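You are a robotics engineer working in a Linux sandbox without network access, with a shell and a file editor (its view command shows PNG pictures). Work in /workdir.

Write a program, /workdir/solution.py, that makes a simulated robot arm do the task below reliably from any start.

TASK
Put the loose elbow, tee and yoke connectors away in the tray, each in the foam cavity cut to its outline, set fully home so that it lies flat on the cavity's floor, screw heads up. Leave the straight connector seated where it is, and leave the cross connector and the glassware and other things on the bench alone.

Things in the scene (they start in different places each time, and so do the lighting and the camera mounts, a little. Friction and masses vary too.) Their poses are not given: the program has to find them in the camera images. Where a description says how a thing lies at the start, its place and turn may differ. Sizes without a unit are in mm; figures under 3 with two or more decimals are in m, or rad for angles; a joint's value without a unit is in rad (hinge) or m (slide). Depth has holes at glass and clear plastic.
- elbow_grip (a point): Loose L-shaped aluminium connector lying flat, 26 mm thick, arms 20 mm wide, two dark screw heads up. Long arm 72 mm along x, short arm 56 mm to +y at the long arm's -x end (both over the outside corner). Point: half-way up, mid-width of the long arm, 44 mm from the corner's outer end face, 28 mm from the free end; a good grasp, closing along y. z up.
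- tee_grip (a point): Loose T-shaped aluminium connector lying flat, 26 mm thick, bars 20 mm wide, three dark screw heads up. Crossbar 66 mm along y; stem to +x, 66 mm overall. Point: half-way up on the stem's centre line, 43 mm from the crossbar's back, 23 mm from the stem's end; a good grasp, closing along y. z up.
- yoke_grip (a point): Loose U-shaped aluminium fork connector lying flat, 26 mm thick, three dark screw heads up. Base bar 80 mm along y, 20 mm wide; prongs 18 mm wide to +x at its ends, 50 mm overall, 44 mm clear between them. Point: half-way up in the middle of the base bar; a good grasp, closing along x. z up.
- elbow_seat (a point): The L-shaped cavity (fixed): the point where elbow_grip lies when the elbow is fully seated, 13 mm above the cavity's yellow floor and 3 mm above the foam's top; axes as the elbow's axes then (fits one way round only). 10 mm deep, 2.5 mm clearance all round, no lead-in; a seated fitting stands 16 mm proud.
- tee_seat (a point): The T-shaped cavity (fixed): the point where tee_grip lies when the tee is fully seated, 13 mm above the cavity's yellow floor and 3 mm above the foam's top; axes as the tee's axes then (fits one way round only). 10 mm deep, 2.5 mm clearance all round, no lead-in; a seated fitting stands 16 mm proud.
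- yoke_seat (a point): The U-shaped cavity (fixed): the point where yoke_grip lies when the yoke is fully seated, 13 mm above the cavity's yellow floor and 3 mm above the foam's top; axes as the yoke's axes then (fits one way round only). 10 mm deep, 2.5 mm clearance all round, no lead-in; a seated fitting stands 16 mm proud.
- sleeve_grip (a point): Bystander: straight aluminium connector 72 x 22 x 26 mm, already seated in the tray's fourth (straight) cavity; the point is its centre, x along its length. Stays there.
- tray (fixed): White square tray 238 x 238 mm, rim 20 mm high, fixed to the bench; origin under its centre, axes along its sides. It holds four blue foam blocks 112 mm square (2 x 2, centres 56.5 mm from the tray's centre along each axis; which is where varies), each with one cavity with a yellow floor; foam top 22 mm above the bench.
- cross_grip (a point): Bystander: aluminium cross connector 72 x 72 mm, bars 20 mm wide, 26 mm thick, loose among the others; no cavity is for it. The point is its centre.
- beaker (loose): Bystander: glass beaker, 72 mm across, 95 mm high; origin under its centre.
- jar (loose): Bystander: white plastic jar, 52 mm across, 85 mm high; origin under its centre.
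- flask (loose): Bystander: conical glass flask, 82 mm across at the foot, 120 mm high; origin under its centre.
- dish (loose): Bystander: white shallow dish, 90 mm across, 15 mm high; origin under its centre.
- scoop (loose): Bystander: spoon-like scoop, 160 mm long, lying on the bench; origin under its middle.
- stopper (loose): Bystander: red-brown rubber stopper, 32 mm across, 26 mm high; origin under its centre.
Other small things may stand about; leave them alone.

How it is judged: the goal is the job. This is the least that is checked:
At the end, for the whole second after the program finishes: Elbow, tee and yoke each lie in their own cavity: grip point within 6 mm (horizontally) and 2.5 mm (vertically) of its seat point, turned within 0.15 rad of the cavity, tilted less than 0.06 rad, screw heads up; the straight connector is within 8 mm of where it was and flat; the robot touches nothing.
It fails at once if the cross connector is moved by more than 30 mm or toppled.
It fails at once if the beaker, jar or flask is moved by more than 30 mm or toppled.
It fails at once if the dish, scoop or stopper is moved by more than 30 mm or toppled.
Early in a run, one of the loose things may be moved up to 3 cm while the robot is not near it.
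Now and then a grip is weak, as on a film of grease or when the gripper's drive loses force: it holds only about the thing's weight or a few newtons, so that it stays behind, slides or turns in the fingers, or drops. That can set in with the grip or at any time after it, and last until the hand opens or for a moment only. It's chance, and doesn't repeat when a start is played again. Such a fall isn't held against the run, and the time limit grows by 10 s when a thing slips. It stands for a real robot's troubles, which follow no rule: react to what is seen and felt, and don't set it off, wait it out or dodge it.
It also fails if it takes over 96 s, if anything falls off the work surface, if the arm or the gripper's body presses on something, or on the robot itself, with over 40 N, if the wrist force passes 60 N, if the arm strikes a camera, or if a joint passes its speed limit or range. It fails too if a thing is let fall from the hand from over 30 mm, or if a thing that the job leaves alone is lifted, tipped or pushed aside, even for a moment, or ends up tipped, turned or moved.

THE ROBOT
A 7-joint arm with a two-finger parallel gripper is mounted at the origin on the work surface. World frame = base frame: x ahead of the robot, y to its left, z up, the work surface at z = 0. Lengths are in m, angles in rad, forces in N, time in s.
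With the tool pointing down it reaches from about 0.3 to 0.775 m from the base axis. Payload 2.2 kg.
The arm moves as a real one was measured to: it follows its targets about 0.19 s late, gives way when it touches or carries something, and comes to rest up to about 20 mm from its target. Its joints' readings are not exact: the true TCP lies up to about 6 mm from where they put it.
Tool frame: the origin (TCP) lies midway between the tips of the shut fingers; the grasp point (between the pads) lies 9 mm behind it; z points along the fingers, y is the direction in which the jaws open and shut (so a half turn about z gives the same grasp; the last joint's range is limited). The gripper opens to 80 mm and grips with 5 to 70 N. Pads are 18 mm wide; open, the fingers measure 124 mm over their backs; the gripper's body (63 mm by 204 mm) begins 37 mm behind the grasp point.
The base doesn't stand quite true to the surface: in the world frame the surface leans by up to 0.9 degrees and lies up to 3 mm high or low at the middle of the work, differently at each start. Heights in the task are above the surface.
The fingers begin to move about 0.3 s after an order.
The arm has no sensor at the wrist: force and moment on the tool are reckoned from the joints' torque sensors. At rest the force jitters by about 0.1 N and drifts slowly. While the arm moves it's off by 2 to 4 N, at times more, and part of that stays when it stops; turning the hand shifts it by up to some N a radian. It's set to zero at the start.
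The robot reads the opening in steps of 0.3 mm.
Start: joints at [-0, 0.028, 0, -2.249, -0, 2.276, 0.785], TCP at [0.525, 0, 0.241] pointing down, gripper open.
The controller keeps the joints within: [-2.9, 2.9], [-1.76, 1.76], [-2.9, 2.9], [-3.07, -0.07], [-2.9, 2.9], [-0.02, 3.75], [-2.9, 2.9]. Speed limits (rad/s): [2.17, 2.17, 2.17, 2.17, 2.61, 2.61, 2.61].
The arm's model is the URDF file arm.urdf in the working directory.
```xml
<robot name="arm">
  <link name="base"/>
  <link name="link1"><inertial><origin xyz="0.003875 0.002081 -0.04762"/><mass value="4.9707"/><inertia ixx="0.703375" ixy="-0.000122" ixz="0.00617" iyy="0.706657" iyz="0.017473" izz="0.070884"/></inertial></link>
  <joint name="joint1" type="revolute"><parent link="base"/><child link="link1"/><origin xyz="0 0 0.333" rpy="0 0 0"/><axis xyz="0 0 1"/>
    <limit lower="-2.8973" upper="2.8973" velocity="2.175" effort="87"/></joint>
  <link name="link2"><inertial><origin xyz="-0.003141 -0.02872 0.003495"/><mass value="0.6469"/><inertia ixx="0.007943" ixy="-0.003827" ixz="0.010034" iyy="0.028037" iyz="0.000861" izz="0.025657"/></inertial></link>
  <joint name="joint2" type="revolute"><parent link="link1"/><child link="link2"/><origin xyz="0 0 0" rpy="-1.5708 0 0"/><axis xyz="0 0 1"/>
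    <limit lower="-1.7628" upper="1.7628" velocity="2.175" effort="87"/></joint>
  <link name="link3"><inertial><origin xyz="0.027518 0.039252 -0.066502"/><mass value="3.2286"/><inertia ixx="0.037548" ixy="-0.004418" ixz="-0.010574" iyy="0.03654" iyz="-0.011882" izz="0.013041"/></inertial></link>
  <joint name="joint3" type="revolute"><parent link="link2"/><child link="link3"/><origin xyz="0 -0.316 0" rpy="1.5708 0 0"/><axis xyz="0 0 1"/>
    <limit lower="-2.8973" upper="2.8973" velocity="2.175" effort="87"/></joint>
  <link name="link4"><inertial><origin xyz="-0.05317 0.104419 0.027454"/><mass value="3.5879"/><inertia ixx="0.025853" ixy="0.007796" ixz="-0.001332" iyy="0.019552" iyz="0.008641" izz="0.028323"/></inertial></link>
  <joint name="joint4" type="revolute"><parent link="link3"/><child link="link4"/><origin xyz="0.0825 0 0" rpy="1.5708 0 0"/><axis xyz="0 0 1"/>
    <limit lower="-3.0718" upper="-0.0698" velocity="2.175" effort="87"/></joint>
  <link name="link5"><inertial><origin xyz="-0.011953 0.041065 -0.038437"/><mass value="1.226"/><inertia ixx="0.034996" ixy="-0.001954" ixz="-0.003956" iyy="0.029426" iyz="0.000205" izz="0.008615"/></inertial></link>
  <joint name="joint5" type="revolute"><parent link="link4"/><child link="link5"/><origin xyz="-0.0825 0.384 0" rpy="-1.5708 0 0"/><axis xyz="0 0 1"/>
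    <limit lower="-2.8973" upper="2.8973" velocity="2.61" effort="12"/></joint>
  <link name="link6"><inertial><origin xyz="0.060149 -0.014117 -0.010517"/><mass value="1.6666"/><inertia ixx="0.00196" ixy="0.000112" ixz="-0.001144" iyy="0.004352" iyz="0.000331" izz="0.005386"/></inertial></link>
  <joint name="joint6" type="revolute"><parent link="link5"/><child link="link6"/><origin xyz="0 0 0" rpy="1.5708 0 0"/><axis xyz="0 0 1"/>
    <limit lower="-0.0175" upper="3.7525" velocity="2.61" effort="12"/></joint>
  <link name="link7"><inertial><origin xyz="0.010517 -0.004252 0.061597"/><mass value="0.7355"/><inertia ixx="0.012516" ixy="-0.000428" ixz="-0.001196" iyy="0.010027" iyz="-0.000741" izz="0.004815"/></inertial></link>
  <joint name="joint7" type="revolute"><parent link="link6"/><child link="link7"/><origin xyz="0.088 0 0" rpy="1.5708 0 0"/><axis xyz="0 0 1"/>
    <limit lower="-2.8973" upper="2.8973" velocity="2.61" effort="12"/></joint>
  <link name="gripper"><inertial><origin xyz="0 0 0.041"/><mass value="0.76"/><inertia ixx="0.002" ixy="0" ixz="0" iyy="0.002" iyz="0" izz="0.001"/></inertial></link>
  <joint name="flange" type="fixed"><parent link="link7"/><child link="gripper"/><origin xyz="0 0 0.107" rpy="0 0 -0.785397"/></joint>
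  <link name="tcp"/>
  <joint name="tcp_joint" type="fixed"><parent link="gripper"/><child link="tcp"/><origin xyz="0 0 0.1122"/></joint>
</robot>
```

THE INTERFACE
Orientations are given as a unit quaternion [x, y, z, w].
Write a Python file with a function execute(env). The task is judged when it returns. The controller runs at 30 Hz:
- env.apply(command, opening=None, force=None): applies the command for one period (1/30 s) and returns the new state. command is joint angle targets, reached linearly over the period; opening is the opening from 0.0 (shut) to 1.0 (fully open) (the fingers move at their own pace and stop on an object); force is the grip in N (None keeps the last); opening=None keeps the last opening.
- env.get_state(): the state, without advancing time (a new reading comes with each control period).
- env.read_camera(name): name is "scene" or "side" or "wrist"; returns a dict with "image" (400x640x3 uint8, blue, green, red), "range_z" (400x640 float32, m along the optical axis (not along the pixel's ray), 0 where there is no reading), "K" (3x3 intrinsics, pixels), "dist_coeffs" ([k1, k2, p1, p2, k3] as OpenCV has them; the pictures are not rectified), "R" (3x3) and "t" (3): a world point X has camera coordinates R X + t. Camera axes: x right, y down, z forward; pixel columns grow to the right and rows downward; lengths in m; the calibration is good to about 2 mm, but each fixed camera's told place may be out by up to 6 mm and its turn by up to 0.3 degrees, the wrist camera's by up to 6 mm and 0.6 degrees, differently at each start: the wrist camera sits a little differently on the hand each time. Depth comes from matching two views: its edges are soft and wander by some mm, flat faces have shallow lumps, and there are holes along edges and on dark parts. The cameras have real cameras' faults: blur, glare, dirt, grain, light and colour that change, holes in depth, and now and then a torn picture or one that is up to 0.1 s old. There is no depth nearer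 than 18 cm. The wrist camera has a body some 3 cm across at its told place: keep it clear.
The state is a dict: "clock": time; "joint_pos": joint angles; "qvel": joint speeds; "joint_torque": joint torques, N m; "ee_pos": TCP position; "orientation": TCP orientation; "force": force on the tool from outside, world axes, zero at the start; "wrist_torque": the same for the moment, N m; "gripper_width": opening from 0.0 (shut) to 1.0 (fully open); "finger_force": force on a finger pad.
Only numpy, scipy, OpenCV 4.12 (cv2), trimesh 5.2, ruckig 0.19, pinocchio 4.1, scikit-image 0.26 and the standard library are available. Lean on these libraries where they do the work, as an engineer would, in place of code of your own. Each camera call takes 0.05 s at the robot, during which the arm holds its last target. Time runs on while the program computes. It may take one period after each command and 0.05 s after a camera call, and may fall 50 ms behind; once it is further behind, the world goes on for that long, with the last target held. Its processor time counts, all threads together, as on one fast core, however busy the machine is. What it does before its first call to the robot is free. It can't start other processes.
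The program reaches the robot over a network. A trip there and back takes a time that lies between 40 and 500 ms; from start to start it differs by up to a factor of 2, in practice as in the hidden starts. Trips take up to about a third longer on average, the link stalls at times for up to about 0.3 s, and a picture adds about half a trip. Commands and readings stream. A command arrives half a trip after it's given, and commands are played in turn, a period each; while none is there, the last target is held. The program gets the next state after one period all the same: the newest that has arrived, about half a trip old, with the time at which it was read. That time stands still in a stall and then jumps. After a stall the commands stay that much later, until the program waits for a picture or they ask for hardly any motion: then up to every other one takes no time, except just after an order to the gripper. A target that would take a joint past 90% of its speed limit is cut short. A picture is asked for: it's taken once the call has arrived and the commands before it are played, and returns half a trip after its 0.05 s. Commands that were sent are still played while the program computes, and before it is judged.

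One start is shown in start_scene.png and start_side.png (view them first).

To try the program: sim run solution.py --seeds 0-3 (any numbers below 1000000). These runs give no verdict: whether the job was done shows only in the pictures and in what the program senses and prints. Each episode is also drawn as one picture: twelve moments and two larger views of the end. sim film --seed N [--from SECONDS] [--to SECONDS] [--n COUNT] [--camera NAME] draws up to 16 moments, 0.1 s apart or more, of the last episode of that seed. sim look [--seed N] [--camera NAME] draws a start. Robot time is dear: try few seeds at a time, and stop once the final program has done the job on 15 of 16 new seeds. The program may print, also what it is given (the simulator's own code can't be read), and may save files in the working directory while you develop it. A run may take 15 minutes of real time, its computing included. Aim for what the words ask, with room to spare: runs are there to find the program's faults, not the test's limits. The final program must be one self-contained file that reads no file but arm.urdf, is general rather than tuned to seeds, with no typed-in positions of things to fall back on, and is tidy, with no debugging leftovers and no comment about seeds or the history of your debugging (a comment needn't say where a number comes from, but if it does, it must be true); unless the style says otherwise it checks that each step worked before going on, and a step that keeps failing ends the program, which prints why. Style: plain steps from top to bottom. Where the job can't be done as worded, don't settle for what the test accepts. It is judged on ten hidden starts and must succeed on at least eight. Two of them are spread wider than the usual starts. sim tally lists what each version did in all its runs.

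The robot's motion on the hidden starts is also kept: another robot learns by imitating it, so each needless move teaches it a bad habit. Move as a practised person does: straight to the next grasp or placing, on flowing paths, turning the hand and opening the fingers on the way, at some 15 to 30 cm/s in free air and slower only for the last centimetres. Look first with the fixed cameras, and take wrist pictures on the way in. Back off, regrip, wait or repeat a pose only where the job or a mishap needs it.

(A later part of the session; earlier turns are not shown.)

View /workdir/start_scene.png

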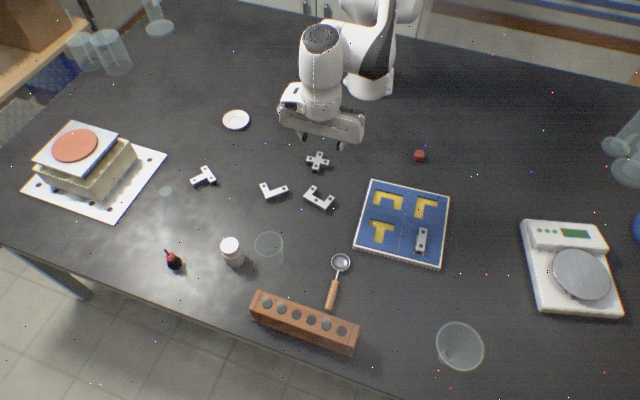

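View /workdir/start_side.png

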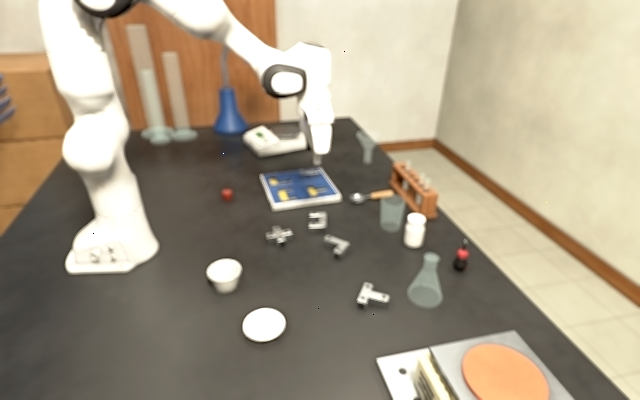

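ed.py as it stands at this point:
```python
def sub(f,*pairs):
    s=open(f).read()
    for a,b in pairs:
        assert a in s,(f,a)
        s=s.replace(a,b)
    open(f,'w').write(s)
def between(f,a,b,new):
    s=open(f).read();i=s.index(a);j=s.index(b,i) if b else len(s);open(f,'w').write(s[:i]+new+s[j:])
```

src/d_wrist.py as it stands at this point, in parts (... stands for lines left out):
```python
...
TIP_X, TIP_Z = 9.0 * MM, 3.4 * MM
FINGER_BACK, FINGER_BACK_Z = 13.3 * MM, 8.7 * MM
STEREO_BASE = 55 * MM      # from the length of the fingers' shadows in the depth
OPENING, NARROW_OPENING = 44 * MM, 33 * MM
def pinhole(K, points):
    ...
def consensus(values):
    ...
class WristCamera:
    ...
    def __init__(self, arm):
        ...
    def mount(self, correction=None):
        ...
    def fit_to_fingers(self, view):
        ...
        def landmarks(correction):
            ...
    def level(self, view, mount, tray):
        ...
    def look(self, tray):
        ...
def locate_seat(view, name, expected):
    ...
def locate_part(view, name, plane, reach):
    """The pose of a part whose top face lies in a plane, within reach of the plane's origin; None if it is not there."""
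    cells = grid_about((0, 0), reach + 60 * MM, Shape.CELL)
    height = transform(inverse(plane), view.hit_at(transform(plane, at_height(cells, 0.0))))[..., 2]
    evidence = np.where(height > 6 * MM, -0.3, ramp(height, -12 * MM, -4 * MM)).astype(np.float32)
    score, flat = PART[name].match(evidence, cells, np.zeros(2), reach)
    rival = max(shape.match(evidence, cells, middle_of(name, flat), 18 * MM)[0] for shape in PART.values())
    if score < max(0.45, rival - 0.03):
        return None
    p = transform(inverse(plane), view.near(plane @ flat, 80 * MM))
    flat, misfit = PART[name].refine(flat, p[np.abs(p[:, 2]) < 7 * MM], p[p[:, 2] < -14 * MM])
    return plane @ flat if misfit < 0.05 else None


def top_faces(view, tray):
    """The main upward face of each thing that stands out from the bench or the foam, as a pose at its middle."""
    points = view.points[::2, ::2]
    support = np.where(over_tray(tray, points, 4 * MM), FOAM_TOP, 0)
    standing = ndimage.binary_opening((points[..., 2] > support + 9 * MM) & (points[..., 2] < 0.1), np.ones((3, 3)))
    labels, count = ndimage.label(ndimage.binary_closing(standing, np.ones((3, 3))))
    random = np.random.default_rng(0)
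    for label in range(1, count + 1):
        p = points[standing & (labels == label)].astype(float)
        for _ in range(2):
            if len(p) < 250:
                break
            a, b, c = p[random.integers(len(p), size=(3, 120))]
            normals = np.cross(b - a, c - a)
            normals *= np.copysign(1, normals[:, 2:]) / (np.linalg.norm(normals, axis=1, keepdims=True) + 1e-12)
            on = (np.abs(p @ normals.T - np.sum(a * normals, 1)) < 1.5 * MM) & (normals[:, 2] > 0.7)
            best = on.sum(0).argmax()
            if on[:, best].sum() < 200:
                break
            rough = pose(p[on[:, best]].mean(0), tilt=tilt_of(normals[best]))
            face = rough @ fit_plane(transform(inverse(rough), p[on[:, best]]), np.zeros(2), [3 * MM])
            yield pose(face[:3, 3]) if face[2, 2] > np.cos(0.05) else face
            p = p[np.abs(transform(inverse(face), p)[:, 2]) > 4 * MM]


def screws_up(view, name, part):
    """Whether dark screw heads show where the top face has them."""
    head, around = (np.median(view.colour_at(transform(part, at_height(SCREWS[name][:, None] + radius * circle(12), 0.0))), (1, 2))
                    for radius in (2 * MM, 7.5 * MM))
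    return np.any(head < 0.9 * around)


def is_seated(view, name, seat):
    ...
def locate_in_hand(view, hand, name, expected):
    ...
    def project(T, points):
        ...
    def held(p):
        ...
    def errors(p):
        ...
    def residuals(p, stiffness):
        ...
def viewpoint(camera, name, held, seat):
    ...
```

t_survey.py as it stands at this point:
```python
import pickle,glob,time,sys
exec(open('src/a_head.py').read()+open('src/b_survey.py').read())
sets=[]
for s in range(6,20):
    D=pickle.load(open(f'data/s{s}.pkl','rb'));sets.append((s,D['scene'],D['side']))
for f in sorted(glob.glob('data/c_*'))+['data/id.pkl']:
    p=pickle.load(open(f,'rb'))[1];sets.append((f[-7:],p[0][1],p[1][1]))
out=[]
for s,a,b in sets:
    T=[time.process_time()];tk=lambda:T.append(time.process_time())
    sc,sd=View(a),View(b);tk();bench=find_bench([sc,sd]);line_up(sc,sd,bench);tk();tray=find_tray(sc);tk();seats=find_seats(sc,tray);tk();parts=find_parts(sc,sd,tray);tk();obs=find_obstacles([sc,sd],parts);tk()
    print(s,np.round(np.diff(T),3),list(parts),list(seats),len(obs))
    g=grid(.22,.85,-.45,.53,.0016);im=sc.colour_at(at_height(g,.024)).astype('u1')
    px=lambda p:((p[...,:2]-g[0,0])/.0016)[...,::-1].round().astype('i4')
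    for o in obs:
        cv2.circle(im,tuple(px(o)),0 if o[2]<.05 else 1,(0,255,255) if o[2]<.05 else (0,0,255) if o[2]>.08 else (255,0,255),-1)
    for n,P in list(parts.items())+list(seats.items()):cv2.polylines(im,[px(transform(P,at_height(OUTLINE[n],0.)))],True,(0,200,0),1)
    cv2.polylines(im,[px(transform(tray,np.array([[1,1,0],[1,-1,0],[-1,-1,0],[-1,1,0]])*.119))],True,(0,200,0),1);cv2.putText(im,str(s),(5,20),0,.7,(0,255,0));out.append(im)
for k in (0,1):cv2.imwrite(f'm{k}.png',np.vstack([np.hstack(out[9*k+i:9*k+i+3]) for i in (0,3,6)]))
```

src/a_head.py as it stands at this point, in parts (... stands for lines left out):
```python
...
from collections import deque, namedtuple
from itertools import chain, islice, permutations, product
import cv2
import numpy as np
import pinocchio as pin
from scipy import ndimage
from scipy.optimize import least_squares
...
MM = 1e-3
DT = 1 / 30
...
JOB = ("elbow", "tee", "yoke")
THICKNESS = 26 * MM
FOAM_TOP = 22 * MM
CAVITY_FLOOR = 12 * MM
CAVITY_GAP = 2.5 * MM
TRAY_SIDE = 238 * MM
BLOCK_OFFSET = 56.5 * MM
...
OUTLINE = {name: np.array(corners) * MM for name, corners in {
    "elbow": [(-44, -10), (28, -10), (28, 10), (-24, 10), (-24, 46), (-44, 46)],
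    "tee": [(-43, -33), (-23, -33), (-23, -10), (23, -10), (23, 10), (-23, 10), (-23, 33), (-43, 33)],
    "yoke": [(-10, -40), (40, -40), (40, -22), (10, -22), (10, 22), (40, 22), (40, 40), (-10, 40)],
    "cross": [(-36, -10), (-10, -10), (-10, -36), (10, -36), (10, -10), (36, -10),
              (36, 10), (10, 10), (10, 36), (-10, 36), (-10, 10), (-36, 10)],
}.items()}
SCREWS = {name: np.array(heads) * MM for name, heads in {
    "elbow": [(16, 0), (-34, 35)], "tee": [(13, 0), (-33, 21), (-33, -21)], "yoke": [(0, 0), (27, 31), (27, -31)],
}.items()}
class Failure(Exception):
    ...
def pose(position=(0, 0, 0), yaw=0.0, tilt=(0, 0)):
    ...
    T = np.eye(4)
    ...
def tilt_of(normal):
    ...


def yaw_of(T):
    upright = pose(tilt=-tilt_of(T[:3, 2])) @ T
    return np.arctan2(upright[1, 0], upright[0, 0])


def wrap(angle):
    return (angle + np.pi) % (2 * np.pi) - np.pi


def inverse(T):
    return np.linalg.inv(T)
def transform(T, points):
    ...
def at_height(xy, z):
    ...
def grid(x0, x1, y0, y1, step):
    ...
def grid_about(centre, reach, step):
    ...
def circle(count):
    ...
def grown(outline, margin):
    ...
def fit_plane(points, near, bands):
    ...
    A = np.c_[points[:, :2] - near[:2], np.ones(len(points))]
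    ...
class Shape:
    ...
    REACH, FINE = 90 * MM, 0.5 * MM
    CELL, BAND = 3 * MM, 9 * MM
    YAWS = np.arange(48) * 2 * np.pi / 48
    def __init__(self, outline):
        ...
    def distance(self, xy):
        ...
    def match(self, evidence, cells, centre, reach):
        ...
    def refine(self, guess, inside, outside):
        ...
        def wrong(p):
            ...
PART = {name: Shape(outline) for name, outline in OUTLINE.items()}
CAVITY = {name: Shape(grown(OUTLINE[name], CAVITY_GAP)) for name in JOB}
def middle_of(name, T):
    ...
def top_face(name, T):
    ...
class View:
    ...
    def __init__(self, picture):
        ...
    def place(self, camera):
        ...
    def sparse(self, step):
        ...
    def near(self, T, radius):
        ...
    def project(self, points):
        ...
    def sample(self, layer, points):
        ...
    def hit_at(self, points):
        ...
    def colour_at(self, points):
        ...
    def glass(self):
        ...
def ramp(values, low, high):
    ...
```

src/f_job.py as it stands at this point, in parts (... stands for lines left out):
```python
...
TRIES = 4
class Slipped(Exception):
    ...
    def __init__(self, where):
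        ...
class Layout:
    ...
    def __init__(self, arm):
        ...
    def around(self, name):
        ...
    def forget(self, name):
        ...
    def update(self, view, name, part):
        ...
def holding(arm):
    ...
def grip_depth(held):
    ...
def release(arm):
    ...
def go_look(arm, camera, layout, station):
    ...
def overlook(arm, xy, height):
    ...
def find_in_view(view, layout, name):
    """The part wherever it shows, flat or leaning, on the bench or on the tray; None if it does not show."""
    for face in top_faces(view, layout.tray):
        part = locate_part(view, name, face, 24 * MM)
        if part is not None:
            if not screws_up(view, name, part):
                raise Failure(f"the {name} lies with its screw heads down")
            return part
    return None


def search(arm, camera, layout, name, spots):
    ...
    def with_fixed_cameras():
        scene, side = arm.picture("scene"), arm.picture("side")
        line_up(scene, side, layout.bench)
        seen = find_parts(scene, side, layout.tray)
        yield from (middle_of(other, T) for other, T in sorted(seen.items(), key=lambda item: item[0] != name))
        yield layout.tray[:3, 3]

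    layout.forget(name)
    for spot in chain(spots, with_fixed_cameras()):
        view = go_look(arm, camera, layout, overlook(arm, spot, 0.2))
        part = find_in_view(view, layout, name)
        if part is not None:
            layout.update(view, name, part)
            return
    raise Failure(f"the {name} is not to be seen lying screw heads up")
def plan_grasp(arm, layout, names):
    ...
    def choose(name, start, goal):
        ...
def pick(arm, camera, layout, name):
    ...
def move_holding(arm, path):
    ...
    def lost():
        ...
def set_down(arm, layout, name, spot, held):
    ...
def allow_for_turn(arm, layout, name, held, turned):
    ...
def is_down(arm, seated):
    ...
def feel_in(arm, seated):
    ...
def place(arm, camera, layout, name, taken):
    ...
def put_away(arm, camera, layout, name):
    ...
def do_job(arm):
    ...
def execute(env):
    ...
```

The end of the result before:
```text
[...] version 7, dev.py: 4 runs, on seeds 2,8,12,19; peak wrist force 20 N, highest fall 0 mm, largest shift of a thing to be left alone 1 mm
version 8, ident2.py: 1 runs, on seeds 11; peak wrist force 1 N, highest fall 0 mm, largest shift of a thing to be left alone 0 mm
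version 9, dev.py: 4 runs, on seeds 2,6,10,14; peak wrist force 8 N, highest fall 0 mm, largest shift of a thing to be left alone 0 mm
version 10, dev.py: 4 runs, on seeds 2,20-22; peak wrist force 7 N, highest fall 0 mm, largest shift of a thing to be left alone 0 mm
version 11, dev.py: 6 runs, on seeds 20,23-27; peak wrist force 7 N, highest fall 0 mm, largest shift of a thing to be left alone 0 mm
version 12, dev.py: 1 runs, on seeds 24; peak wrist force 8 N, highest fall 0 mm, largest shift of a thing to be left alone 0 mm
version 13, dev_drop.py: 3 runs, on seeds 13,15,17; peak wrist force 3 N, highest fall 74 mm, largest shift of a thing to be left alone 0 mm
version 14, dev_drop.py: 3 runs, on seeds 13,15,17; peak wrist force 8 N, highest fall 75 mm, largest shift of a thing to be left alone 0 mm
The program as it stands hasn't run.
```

```bash
cd /workdir && export OMP_NUM_THREADS=1 OPENBLAS_NUM_THREADS=1; cat out.txt | cut -c1-200; cat pics.py; cat src/[a-f]_*.py > lib.py
cat > t13.py <<'E'
from lib import *
import pickle
L=pickle.load(open('data/r13.pkl','rb'))
n=[x for x in L['notes'] if x['kind']=='look'][-1]
v=View(L['pics'][n['pic']][1]);v.place(n['camera'])
im=L['pics'][n['pic']][1]['image'].copy()
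for f in top_faces(v,n['tray']):
    p=locate_part(v,'elbow',f,.024)
    print(f[:3,3].round(3),tilt_of(f[:3,2]).round(2),p is not None and screws_up(v,'elbow',p))
    if p is not None:
        cv2.polylines(im,[v.project(transform(p,at_height(OUTLINE['elbow'],0.))).astype(np.int32)],True,(0,0,255),1)
        print([np.median(v.colour_at(transform(p, at_height(SCREWS['elbow'][:, None] + radius * circle(12), 0.0))), (1, 2)) for radius in (2 * MM, 7.5 * MM)])
cv2.imwrite('m.png',cv2.resize(im,None,fx=2,fy=2))
E
python t13.py
```

View /workdir/m.png

```text
seed 13: ran (10.03 s, 0.47 s of it while the program computed)
  peaks (forces smoothed over 0.04 s; joint_speed as a share of its limit): {'wrist_N': 2.63, 'joint_speed': 0.66}
  printed:
      4.8 elbow grip [ -4.9  -0.1 -12.1] err [ 0.1 -0.   0.4 -0.3] moved [ 2. -1.] room [48. 44. 41. 50.] sw 0.0 ff 50
      5.7 FORCED DROP
    The elbow has slipped out of the fingers.
      6.8  SEARCH elbow [[ 0.46   0.061  0.114]
     [ 0.431 -0.126  0.014]]
    Stopped: the elbow lies with its screw heads down.
    LOG data/r_0.11441.pkl
seed 15: ran (72.37 s, 1.93 s of it while the program computed)
  peaks (forces smoothed over 0.04 s; joint_speed as a share of its limit): {'wrist_N': 6.33, 'joint_speed': 0.75}
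  printed:
      5.0 elbow grip [ -5.1   0.  -12.3] err [-0.   0.1  0.2  0.6] moved [ -7. -24.] room [35. 28. 33. 50.] sw 0.0 ff 50
    The elbow has slipped out of the fingers.
      9.8 elbow grip [ -5.1  -0.4 -11.9] err [-0.4 -0.1  0.6 -0.4] moved [ 1. -1.] room [35. 29. 32. 50.] sw 0.0 ff 42
     11.1 FORCED DROP
    The elbow has slipped out of the fingers.
     12.5  SEARCH elbow [[ 0.432  0.086  0.124]
     [ 0.528 -0.204  0.014]]
     14.3  found [0.445 0.101 0.026] [-0.  0.]
     17.5 elbow grip [ -4.9  -0.1 -12.2] err [-0.  -0.1  0.3 -0. ] moved [-2. -1.] room [48. 41. 36. 50.] sw 0.0 ff 50
     19.4  inhand [-0.   0.1 -0.2 -8.1  1. ] hover err [ 0.3 -0.2  1.4  1.8]
     21.4  release err [0.8 0.3 3.9 0. ]
     27.1 tee grip [ -4.8   0.1 -12. ] err [ 0.1  0.2  0.5 -0.5] moved [ 3. -3.] room [50. 50. 50. 50.] sw 0.0 ff 50
     29.3 FORCED DROP
    The tee has slipped out of the fingers.
     30.5  SEARCH tee [[ 0.429  0.251  0.133]
     [ 0.456 -0.271  0.014]]
     32.1  found [0.458 0.281 0.048] [ 0.13 -0.09]
     35.3 tee grip [ -5.2  -0.6 -12.4] err [-0.3 -0.5  0.   1.6] moved [-2.  1.] room [ 7.  8. 32. 50.] sw 0.0 ff 50
     37.2  inhand None
     37.7  inhand None
    The tee has shifted in the fingers.
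     40.8  release err [-0.  -0.3  2.   1.2]
     44.5 tee grip [ -4.9  -0.3 -12.2] err [ 0.  -0.4  0.3  1. ] moved [ 0. -1.] room [ 8.  9. 33. 50.] sw 0.0 ff 50
     46.2  inhand None
     46.7  inhand None
    The tee has shifted in the fingers.
     49.9  release err [-0.  -0.3  1.8  1.2]
     53.6 tee grip [ -4.8  -0.2 -11.9] err [ 0.1 -0.3  0.5  1. ] moved [ 0. -0.] room [ 8.  9. 33. 50.] sw 0.0 ff 49
     55.3  inhand [  0.4  -0.2   1.9  -1.7 142. ] hover err [-1.4 -0.4  1.1 -0.8]
     57.4  release err [ 0.6  0.5  4.6 -0. ]
     63.5 yoke grip [ -0.3   1.  -12. ] err [-1.  -0.   0.5 -0.9] moved [-0.  0.] room [50. 50. 24. 50.] sw 0.0 ff 40
     66.2  inhand [-0.5  0.8 -0.5 -3.5  2.6] hover err [-0.3 -0.   0.3 -7.9]
     68.2  release err [ 0.6 -0.   3.5 -0.4]
     70.8  final elbow z [36.4 37.9 39. ] valid 0.99 screws True
     70.8  final tee z [36.9 38.1 39.1] valid 0.98 screws True
     70.8  final yoke z [36.7 38.1 39.1] valid 0.84 screws True
    Elbow, tee and yoke are seated.
    LOG data/r_0.11853.pkl
seed 17: ran (51.43 s, 1.05 s of it while the program computed)
  peaks (forces smoothed over 0.04 s; joint_speed as a share of its limit): {'wrist_N': 7.55, 'joint_speed': 0.68}
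  printed:
      4.8 elbow grip [ -5.3  -0.1 -11.8] err [0.  0.3 0.7 0.2] moved [-5. -1.] room [29. 33. 48. 50.] sw 0.0 ff 50
    The elbow has slipped out of the fingers.
      9.3 elbow grip [ -5.4   0.6 -11.3] err [ 0.7  0.1  1.2 -0.3] moved [ 1. -1.] room [32. 36. 50. 50.] sw 0.0 ff 50
     10.2 FORCED DROP
    The elbow has slipped out of the fingers.
     11.4  SEARCH elbow [[ 0.514  0.094  0.12 ]
     [ 0.436 -0.083  0.014]]
     12.8  found [0.525 0.088 0.026] [-0.  0.]
     16.0 elbow grip [ -5.6  -0.6 -12.6] err [-0.8 -0.  -0.1 -0.5] moved [0. 1.] room [50. 50. 36. 50.] sw 0.0 ff 50
     17.9  inhand [  0.4   0.5  -0.2 -11.5   1. ] hover err [ 0.2 -0.2 -0.   3.8]
     19.9  release err [ 0.1 -0.1  3.8 -0.1]
     25.1 tee grip [ -3.9  -0.3 -12.5] err [-1.   0.5 -0.  -1.2] moved [15. 14.] room [36. 38. 41. 50.] sw 0.0 ff 50
     27.5 FORCED DROP
    The tee has slipped out of the fingers.
     28.5  SEARCH tee [[ 0.437  0.254  0.145]
     [ 0.618 -0.215  0.014]]
     29.9  found [0.451 0.263 0.048] [-0.  0.]
     32.9 tee grip [ -4.7  -0.1 -12.1] err [ 0.3 -0.   0.4  0.5] moved [-1. -1.] room [13. 29. 50. 50.] sw 0.0 ff 50
     34.2  inhand [ 0.6 -0.3 -0.1 -3.4  0.5] hover err [-1.2 -0.1  2.3 -4.2]
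     36.3  release err [ 0.6  0.5  4.1 -1.7]
     41.7 yoke grip [  0.7   0.2 -12.4] err [-0.6  0.3  0.1  0.1] moved [-1.  0.] room [50. 50. 42. 50.] sw 0.0 ff 44
     45.2  inhand [ 0.2 -0.5  0.1  5.3  0.3] hover err [ 1.2  0.2 -0.2  6.5]
     47.1  release err [ 0.3  0.7  4.2 -0.4]
     50.0  final elbow z [37.  38.1 39.1] valid 0.99 screws True
     50.0  final tee z [37.2 38.3 39.3] valid 0.99 screws True
     50.0  final yoke z [37.2 38.3 39.3] valid 0.99 screws True
    Elbow, tee and yoke are seated.
    LOG data/r_0.10779.pkl
seed 13 drawn, picture: /workdir/pics/film_51_13.png
seed 15 drawn, picture: /workdir/pics/film_51_15.png
seed 17 drawn, picture: /workdir/pics/film_51_17.png
3 run
import pickle,sys,numpy as np,cv2
from an5 import *
L=pickle.load(open(f'data/r{sys.argv[1]}.pkl','rb'));I=[]
for n,c,s,i in L['pics'][3:]:
    im=c['image'].copy();z=(c['range_z']==0).astype('u1');cv2.drawContours(im,[k for k in cv2.findContours(z,cv2.RETR_LIST,1)[0] if len(k)>100],-1,(0,0,255),1);cv2.putText(im,'%.1f'%s['clock'],(5,20),0,.7,(0,255,0));I.append(im)
I+=[I[0]*0]*(-len(I)%3)
cv2.imwrite('m.png',np.vstack([np.hstack(I[k:k+3]) for k in range(0,len(I),3)]))
[0.499 0.219 0.038] [-0.  0.] False
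[ 0.501 -0.072  0.026] [-0.  0.] False
[array([  0., 242.], dtype=float32), array([  0. , 236.5], dtype=float32)]
[0.468 0.075 0.026] [-0.  0.] True
[array([118. , 103.5], dtype=float32), array([243., 233.], dtype=float32)]
```

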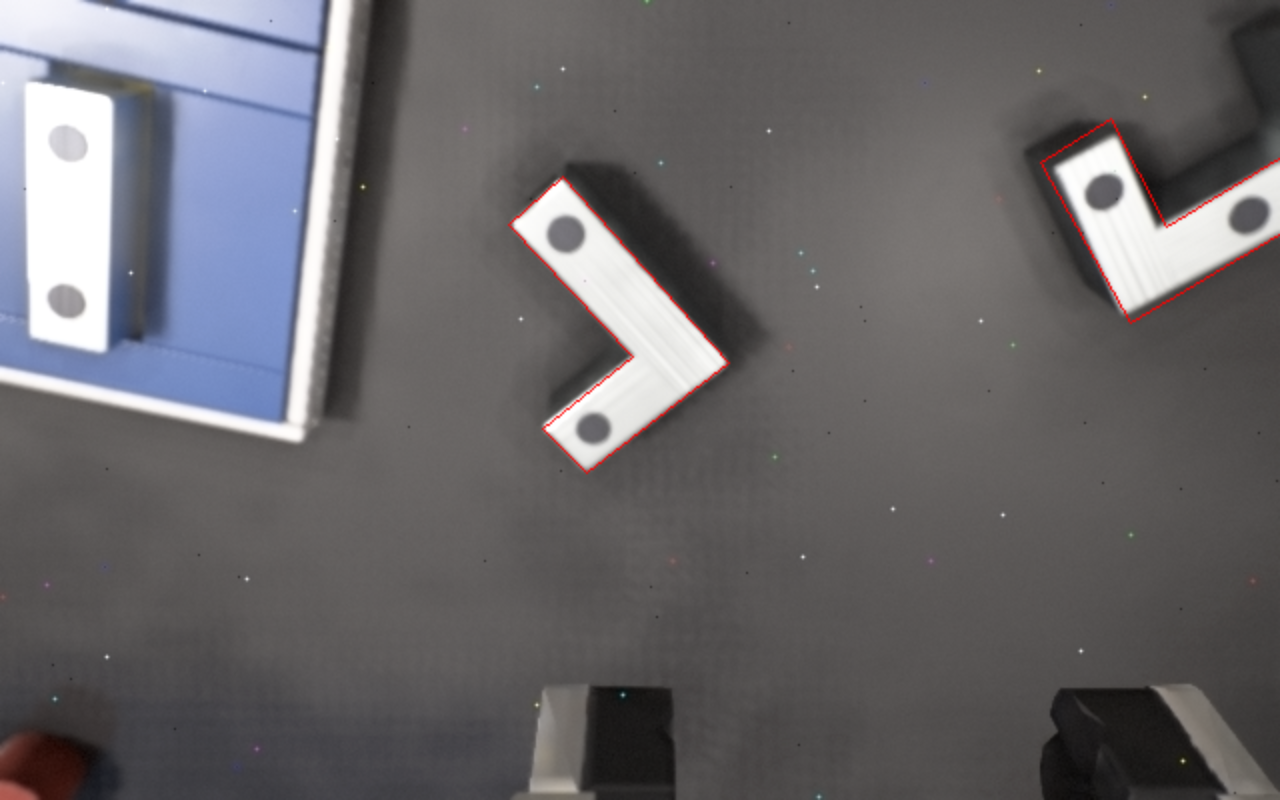

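```bash
cd /workdir && export OMP_NUM_THREADS=1 OPENBLAS_NUM_THREADS=1; 
cat > t15.py <<'E'
from lib import *
import pickle,sys
L=pickle.load(open('data/r%s.pkl'%sys.argv[1],'rb'));I=[]
for n in [x for x in L['notes'] if x['kind']=='held' and x['name']==sys.argv[2]]:
    c=L['pics'][n['pic']][1];v=View(c);v.place(n['camera']);im=c['image'].copy()
    z=(c['range_z']==0).astype('u1');cv2.drawContours(im,[k for k in cv2.findContours(z,cv2.RETR_LIST,1)[0] if len(k)>100],-1,(0,0,255),1)
    e=n['expected'];print(e[:3,3].round(4),tilt_of(e[:3,2]).round(3),round(yaw_of(e),3))
    r=locate_in_hand(v,n['hand'],n['name'],e);print(None if r is None else (tilt_of(r[:3,2]).round(3),r[:3,3].round(4)))
    for T,col in((e,(0,255,0)),(r,(255,0,0))):
      if T is not None:
        for h in (0,-THICKNESS):
            cv2.polylines(im,[v.project(transform(n['hand']@T,at_height(OUTLINE[n['name']],h))).astype(np.int32)],True,col,1)
    I.append(im)
I+=[I[0]*0]*(-len(I)%3)
cv2.imwrite('m.png',np.vstack([np.hstack(I[k:k+3]) for k in range(0,len(I),3)]))
E
python t15.py 15 tee; cat t_hand.py
```

View /workdir/m.png

```text
[0.0052 0.0005 0.0124] [ 0.002 -0.002] -0.002
None
[0.0052 0.0005 0.0124] [ 0.002 -0.002] -0.002
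None
[0.0049 0.0003 0.0122] [ 0.001 -0.001] -0.001
None
[0.0049 0.0003 0.0122] [ 0.001 -0.001] -0.001
None
[0.0048 0.0002 0.0119] [ 0.001 -0.001] -0.001
(array([0.001, 0.141]), array([0.006 , 0.    , 0.0131]))
import pickle,sys,glob,time
exec(''.join(open(f'src/{n}.py').read() for n in ('a_head','b_survey','c_arm','d_wrist','e_plan','f_job')))
np.set_printoptions(precision=1,suppress=True,linewidth=160)
def dv(r,e):
    d=r@inverse(e);return np.r_[transform(d,np.array([0,0,.006]))*1e3-[0,0,6],yaw_of(d)*1e3,tilt_of(d[:3,2])[1]*1e3]
R=[]
for f in sorted(glob.glob('data/r*.pkl')):
    L=pickle.load(open(f,'rb'))
    for N in L['notes']:
        if N['kind']=='held' and 'expected' in N:
            v=View(L['pics'][N['pic']][1]);v.place(N['camera']);t=time.time();r=locate_in_hand(v,N['hand'],N['name'],N['expected']);t=time.time()-t;last=N,v
            if r is None or t>.04 or abs(dv(r,N['expected'])[:3]).max()>2:print(f,N['name'],None if r is None else dv(r,N['expected']),round(t,2))
            else:R.append(dv(r,N['expected']))
print(len(R),np.mean(R,0),np.std(R,0))
N,v=last;mount=inverse(N['hand'])@N['camera']
class C:K=v.K;mount=staticmethod(lambda:mount)
def render(name,held,hand,seat):
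    cam=hand@mount;ray=View.rays[v.K.tobytes()];d=ray@cam[:3,:3].T
    at=lambda z:cam[:3,3]+d*((z-cam[2,3])/d[...,2:]);z=np.full((400,640),FOAM_TOP)
    for lv in np.linspace(FOAM_TOP,CAVITY_FLOOR,6)[:-1]:z=np.where((z==lv)|(abs(z-lv)<1e-6),np.where(CAVITY[name].distance(transform(inverse(seat),at(lv)))<0,lv-.002,z),z)
    depth=((z-cam[2,3])/d[...,2]).astype('f4')+rng.normal(0,.0006,z.shape).astype('f4');m=np.zeros((400,640),'u1')
    bodies=[(held,grown(OUTLINE[name],-.0003),-.0003,-.0257),(np.eye(4),np.array([[-9,-23],[9,-23],[9,23],[-9,23]])*MM,.03,.0034)]
    for T,o,z0,z1 in bodies:
        P=[transform(inverse(mount)@T,at_height(o,zz)) for zz in (z0,z1)]
        for s in np.linspace(0,1,30):
            a,b=[((pinhole(v.K,p)-np.c_[s*490*.055*(1/p[:,2]-1/.22),0*p[:,2]])*16).astype('i4') for p in P]
            for poly in [a,b]+[np.array([a[i],a[i-1],b[i-1],b[i]]) for i in range(len(a))]:cv2.fillPoly(m,[poly],1,shift=4)
    depth[m>0]=0;w=View(dict(image=v.image,range_z=depth,K=v.K,dist_coeffs=v.distortion,R=np.eye(3),t=np.zeros(3)));w.place(cam);return w
rng=np.random.default_rng(0);seat=pose((.5,.3,.038),.2)
for name in JOB:
  for g,c in grips(name):
    held=inverse(g);t=time.time();H=viewpoint(C,name,held,seat);t=time.time()-t;off=transform(inverse(H),(seat@g)[:3,3])[:2]*1e3
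    w=render(name,held,H,seat);s=locate_seat(w,name,seat@pose((.006,-.005,0),.06));out=[]
    for p in ((0,0,0),(0,-.002,.12),(0,-.002,-.12),(0,-.005,0),(0,-.002,.5),(0,-.002,-.5)):
        true=pose((p[0],0,p[1]+.006),0,(0,p[2]))@pose((0,0,-.006))@held
        if abs(g[2,2]-1)>.01 and p[1]:continue
        r=locate_in_hand(render(name,true,H,seat),H,name,held)
        out.append('None' if r is None else '%.1f/%.2f'%(np.abs(transform(r,at_height(OUTLINE[name],-.026))-transform(true,at_height(OUTLINE[name],-.026))).max()*1e3,dv(r,held)[4]/1e3))
    se=None if s is None else np.abs(transform(s,at_height(OUTLINE[name],0.))-transform(seat,at_height(OUTLINE[name],0.))).max()*1e3
    if abs(g[2,2]-1)<.01 or se is None or se>1 or out[0]=='None' or float(out[0].split('/')[0])>1:print(name,g[:2,3]*1e3,round(yaw_of(g),1),'lean',round(np.arccos(g[2,2]),1),'off',off,'%.0fms'%(t*1e3),'seat',se and round(se,1),*out)
```

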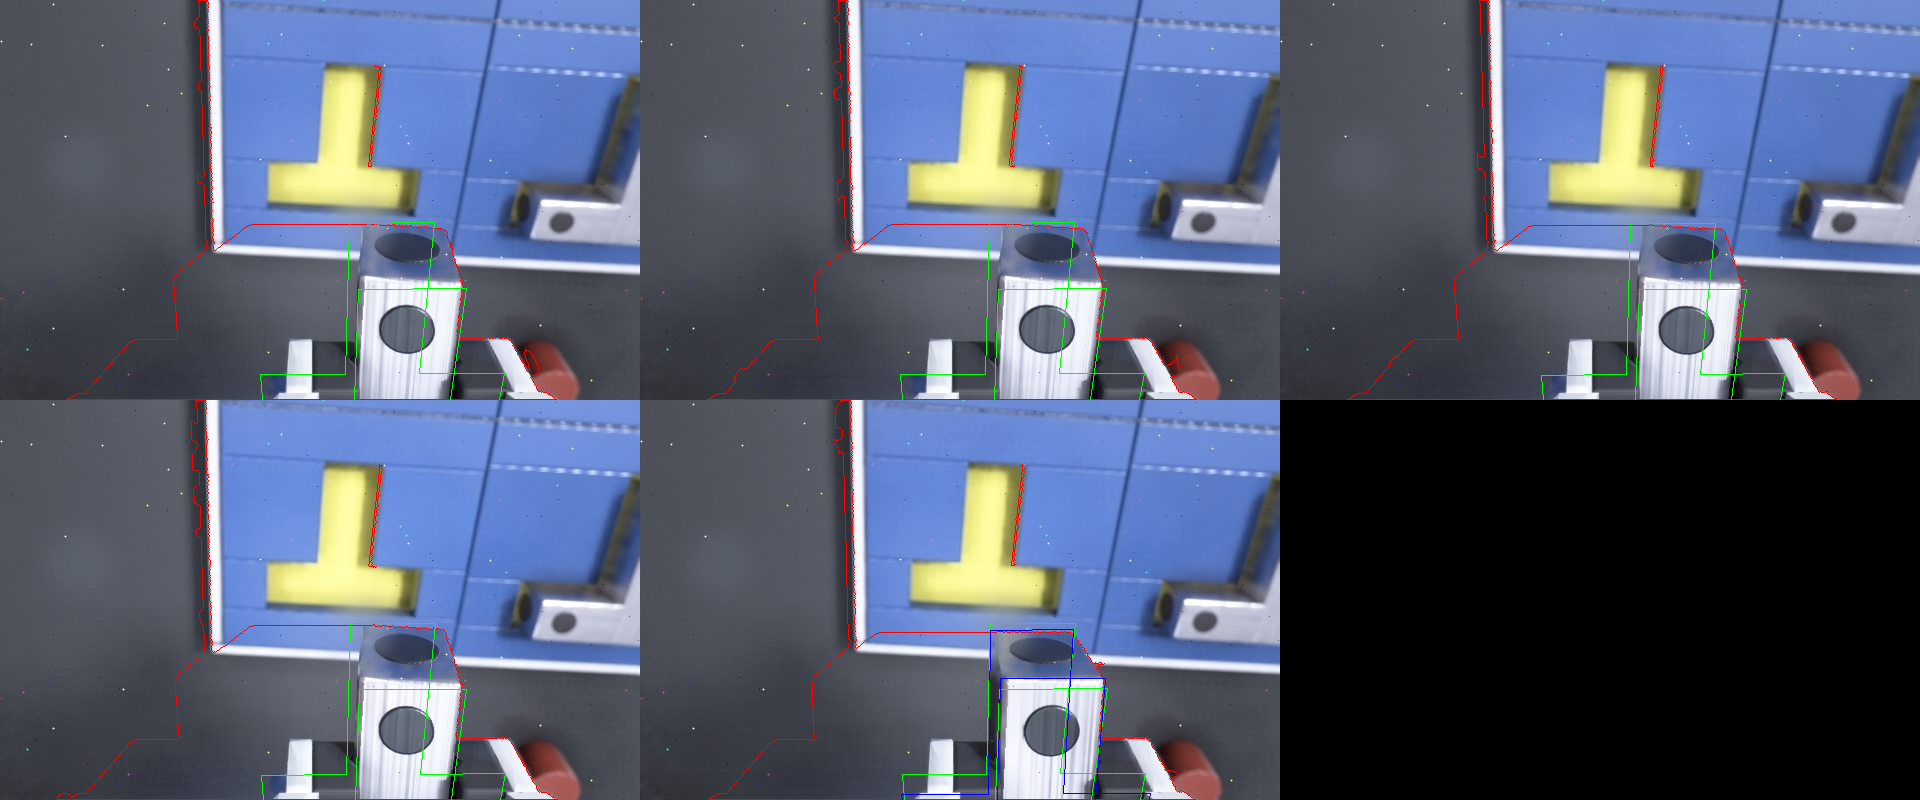

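```bash
cd /workdir && export OMP_NUM_THREADS=1 OPENBLAS_NUM_THREADS=1; 
cat > t15b.py <<'E'
from lib import *
import pickle,sys
L=pickle.load(open('data/r15.pkl','rb'));I=[]
for n in [x for x in L['notes'] if x['kind']=='look']:
    c=L['pics'][n['pic']];t=c[2]['clock']
    if 31<t<55 and c[2]['gripper_width']>.5:
        v=View(c[1]);v.place(n['camera']);im=c[1]['image'].copy()
        for f in top_faces(v,n['tray']):
            p=locate_part(v,'tee',f,.024)
            print(round(t,1),f[:3,3].round(3),tilt_of(f[:3,2]).round(2),p is not None)
        I.append(np.vstack([im,cv2.applyColorMap(np.uint8(np.clip((np.nan_to_num(v.points[...,2])-.02)/.04*255,0,255)),cv2.COLORMAP_JET)]))
cv2.imwrite('m.png',np.hstack(I[:3]))
print([(round(s[2]['clock'],1),round(s[2]['gripper_width']*80,1),round(s[2]['finger_force'])) for s in L['steps'] if 35<s[2]['clock']<58][::12])
E
python t15b.py
```

View /workdir/m.png

```text
32.1 [0.527 0.347 0.038] [-0.  0.] False
32.1 [0.431 0.268 0.044] [ 0.13 -0.09] True
32.1 [0.428 0.266 0.048] [0.03 0.09] True
33.4 [0.526 0.348 0.038] [-0.  0.] False
33.4 [0.441 0.285 0.048] [-0.  0.] True
33.4 [0.408 0.249 0.038] [-0.  0.] False
42.8 [0.524 0.348 0.038] [-0.  0.] False
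42.8 [0.432 0.263 0.043] [ 0.16 -0.06] True
42.8 [0.415 0.276 0.039] [ 0.18 -0.06] False
51.8 [0.524 0.348 0.038] [-0.  0.] False
51.8 [0.432 0.264 0.043] [ 0.15 -0.06] True
51.8 [0.413 0.271 0.036] [0.09 0.03] False
[(35.0, 33.1, 0), (35.4, 20.0, 49), (35.8, 20.0, 49), (36.2, 20.0, 49), (36.6, 20.0, 49), (38.1, 20.0, 49), (38.5, 20.0, 49), (38.9, 20.0, 49), (39.3, 20.3, 15), (39.7, 20.3, 15), (40.1, 20.3, 15), (40.5, 20.3, 15), (40.9, 20.3, 15), (41.3, 20.3, 15), (41.7, 33.1, 0), (42.1, 33.1, 0), (42.5, 44.0, 0), (43.2, 44.0, 0), (43.7, 33.1, 0), (44.1, 33.1, 0), (44.5, 25.3, 0), (44.9, 20.0, 49), (45.3, 20.0, 49), (45.7, 20.0, 49), (46.9, 20.0, 49), (47.3, 20.0, 49), (47.7, 20.0, 49), (48.1, 20.3, 15), (48.5, 20.3, 15), (48.9, 20.3, 15), (49.3, 20.3, 15), (49.7, 20.3, 15), (50.1, 20.3, 15), (50.5, 31.5, 0), (50.9, 33.1, 0), (51.3, 41.9, 0), (52.1, 44.0, 0), (52.5, 33.8, 0), (52.9, 33.1, 0), (53.3, 33.1, 0), (53.7, 19.5, 50), (54.1, 19.5, 50), (54.5, 19.5, 50), (54.9, 19.5, 50), (55.8, 19.5, 50), (56.2, 19.5, 50), (56.6, 19.5, 50), (57.0, 19.5, 50), (57.4, 19.5, 50), (57.8, 19.5, 50)]
```

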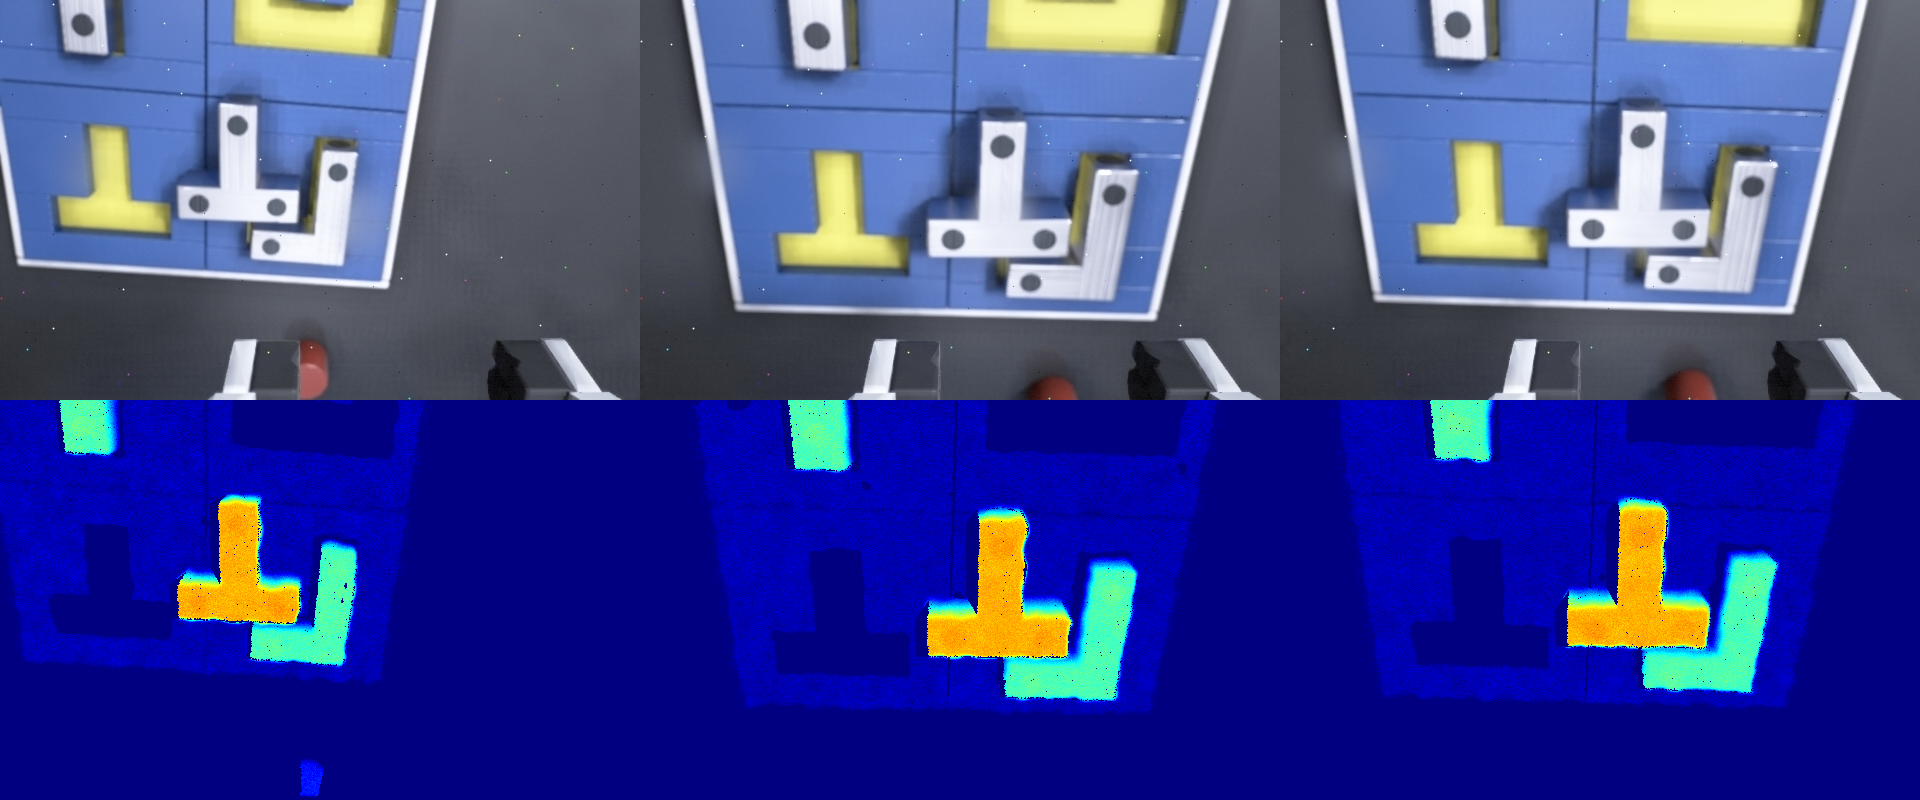

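```bash
cd /workdir && export OMP_NUM_THREADS=1 OPENBLAS_NUM_THREADS=1; 
cat > e1.py <<'E'
from ed import *
sub('src/d_wrist.py',('''    p = transform(inverse(plane), view.near(plane @ flat, 80 * MM))
    flat, misfit = PART[name].refine(flat, p[np.abs(p[:, 2]) < 7 * MM], p[p[:, 2] < -14 * MM])
    return plane @ flat if misfit < 0.05 else None
''','''    part, points = plane @ flat, view.near(plane @ flat, 80 * MM)

    # The points well inside the outline show whether the top face really lies in that plane.
    p = transform(inverse(part), points)
    p = p[(PART[name].distance(p) < -5 * MM) & (np.abs(p[:, 2]) < 12 * MM)]
    face = fit_plane(p, np.zeros(2), np.array([6, 3, 2]) * MM)
    if face is not None and len(p) > 500 and (abs(face[2, 3]) > 2.5 * MM or not is_level(face)):
        part = part @ face
        part = pose(part[:3, 3], yaw_of(part)) if is_level(part) else part

    height = transform(inverse(part), points)[:, 2]
    part, misfit = PART[name].refine(part, points[np.abs(height) < 7 * MM], points[height < -14 * MM])
    return part if misfit < 0.05 else None
'''),('''pose(face[:3, 3]) if face[2, 2] > np.cos(0.05) else face''','''pose(face[:3, 3]) if is_level(face) else face'''),
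('''"""The pose of a part whose top face lies in a plane, within reach of the plane's origin; None if it is not there."""''',
'''"""The pose of a part whose top face lies about in a plane, within reach of its origin; None if it is not there."""'''),
('''    """Whether dark screw heads show where the top face has them."""
''','''    """Whether the whole part is in the picture, with dark screw heads where its top face has them."""
    corners = view.project(transform(part, at_height(OUTLINE[name], 0.0)))
    if np.any(corners < -15) or np.any(corners > (655, 415)):
        return False
'''),('return np.any(head < 0.9 * around)','return np.sum(head < 0.9 * around) >= len(head) - 1'))
sub('src/a_head.py',('''def wrap(angle):''','''def is_level(T):
    return T[2, 2] > np.cos(0.05)


def wrap(angle):'''))
sub('src/f_job.py',('''        if part is not None:
            if not screws_up(view, name, part):
                raise Failure(f"the {name} lies with its screw heads down")
            return part
''','''        if part is not None and screws_up(view, name, part):
            return part
'''),('"""The part wherever it shows, flat or leaning, on the bench or on the tray; None if it does not show."""','"""The part wherever it shows screw heads up, flat or leaning, on the bench or on the tray; else None."""'))
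E
python e1.py; cat src/[a-f]_*.py > lib.py
cat > t_loc.py <<'E'
from lib import *
import pickle,glob
for f in sorted(glob.glob('data/r[0-9]*.pkl')):
    L=pickle.load(open(f,'rb'));o=[]
    for n in [x for x in L['notes'] if x['kind']=='look' and 'tray' in x]:
        c=L['pics'][n['pic']]
        if c[2]['gripper_width']<.5: continue
        v=View(c[1]);v.place(n['camera'])
        for face in top_faces(v,n['tray']):
            for name in JOB:
                p=locate_part(v,name,face,.024)
                if p is not None:
                    s=screws_up(v,name,p);t=np.hypot(*tilt_of(p[:3,2]))
                    o.append('%s%.0f%s%s'%(name[0],p[2,3]*1e3,'' if s else '!',' tilt%.2f'%t if t>.001 else ''))
    print(f,*o)
E
python t_loc.py; sim film --help | head -20
```

```text
data/r10.pkl y26 e26! t26 y26 e26 t38 e38 y38
data/r11.pkl
data/r12.pkl e26 e26 e26 t26 y26 y38 e38 t38
data/r13.pkl y26 e26 e26 e26! e26
data/r14.pkl t26! y26 t26 y26 e26 y38 e38 t38
data/r15.pkl e26! e26 e26! t26! e26 e26! e26 e26 t26 e38 t48 t48 t48 e38 e38 t48 e38 e38 t48 e38 y26 t38 y38 e38
data/r16.pkl e26! e26 y26 t26 e38 t38 y38
data/r17.pkl e26 e26 e26 e26 e26 t26 t48 t48 y26 y38 t38 e38
data/r19.pkl t26! e26! e26 e26! t26 y26 t38 y38 e38
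data/r2.pkl t26! t26 y26 e26 e26 e26 e38 t38 y38
data/r20.pkl e26 e26 y26 t26 t26 e38 t38 y38
data/r21.pkl e26 t26 t26 e26 y26 y26 e38 y38 t38
data/r22.pkl t26 t26! e26 y26 t26 t38 y38 e38
data/r23.pkl t26 t26 y26! e26 y26 e38 y38 t38
data/r24.pkl y26 e26 y26 e26 e26 t26 y38 e38 t38
data/r25.pkl t26 t26 e26 y26 y38 e38 t38
data/r26.pkl t26 y26 t26 e26! e26 t38 y38 e38
data/r27.pkl e26! t26 e26 y26 t38 y38 e38
data/r6.pkl y26 e26 y26 e26 t26 e38 t38 y38
data/r7.pkl y26 t26 y26 e26 y38 t38 e38
data/r8.pkl e26! e26! e26 t26 e38! y26 t38 e38 y38
usage: sim film [-h] [--seed SEED] [--from START] [--to STOP] [--n N]
                [--camera CAMERA]

options:
  -h, --help       show this help message and exit
  --seed SEED
  --from START
  --to STOP
  --n N
  --camera CAMERA
```

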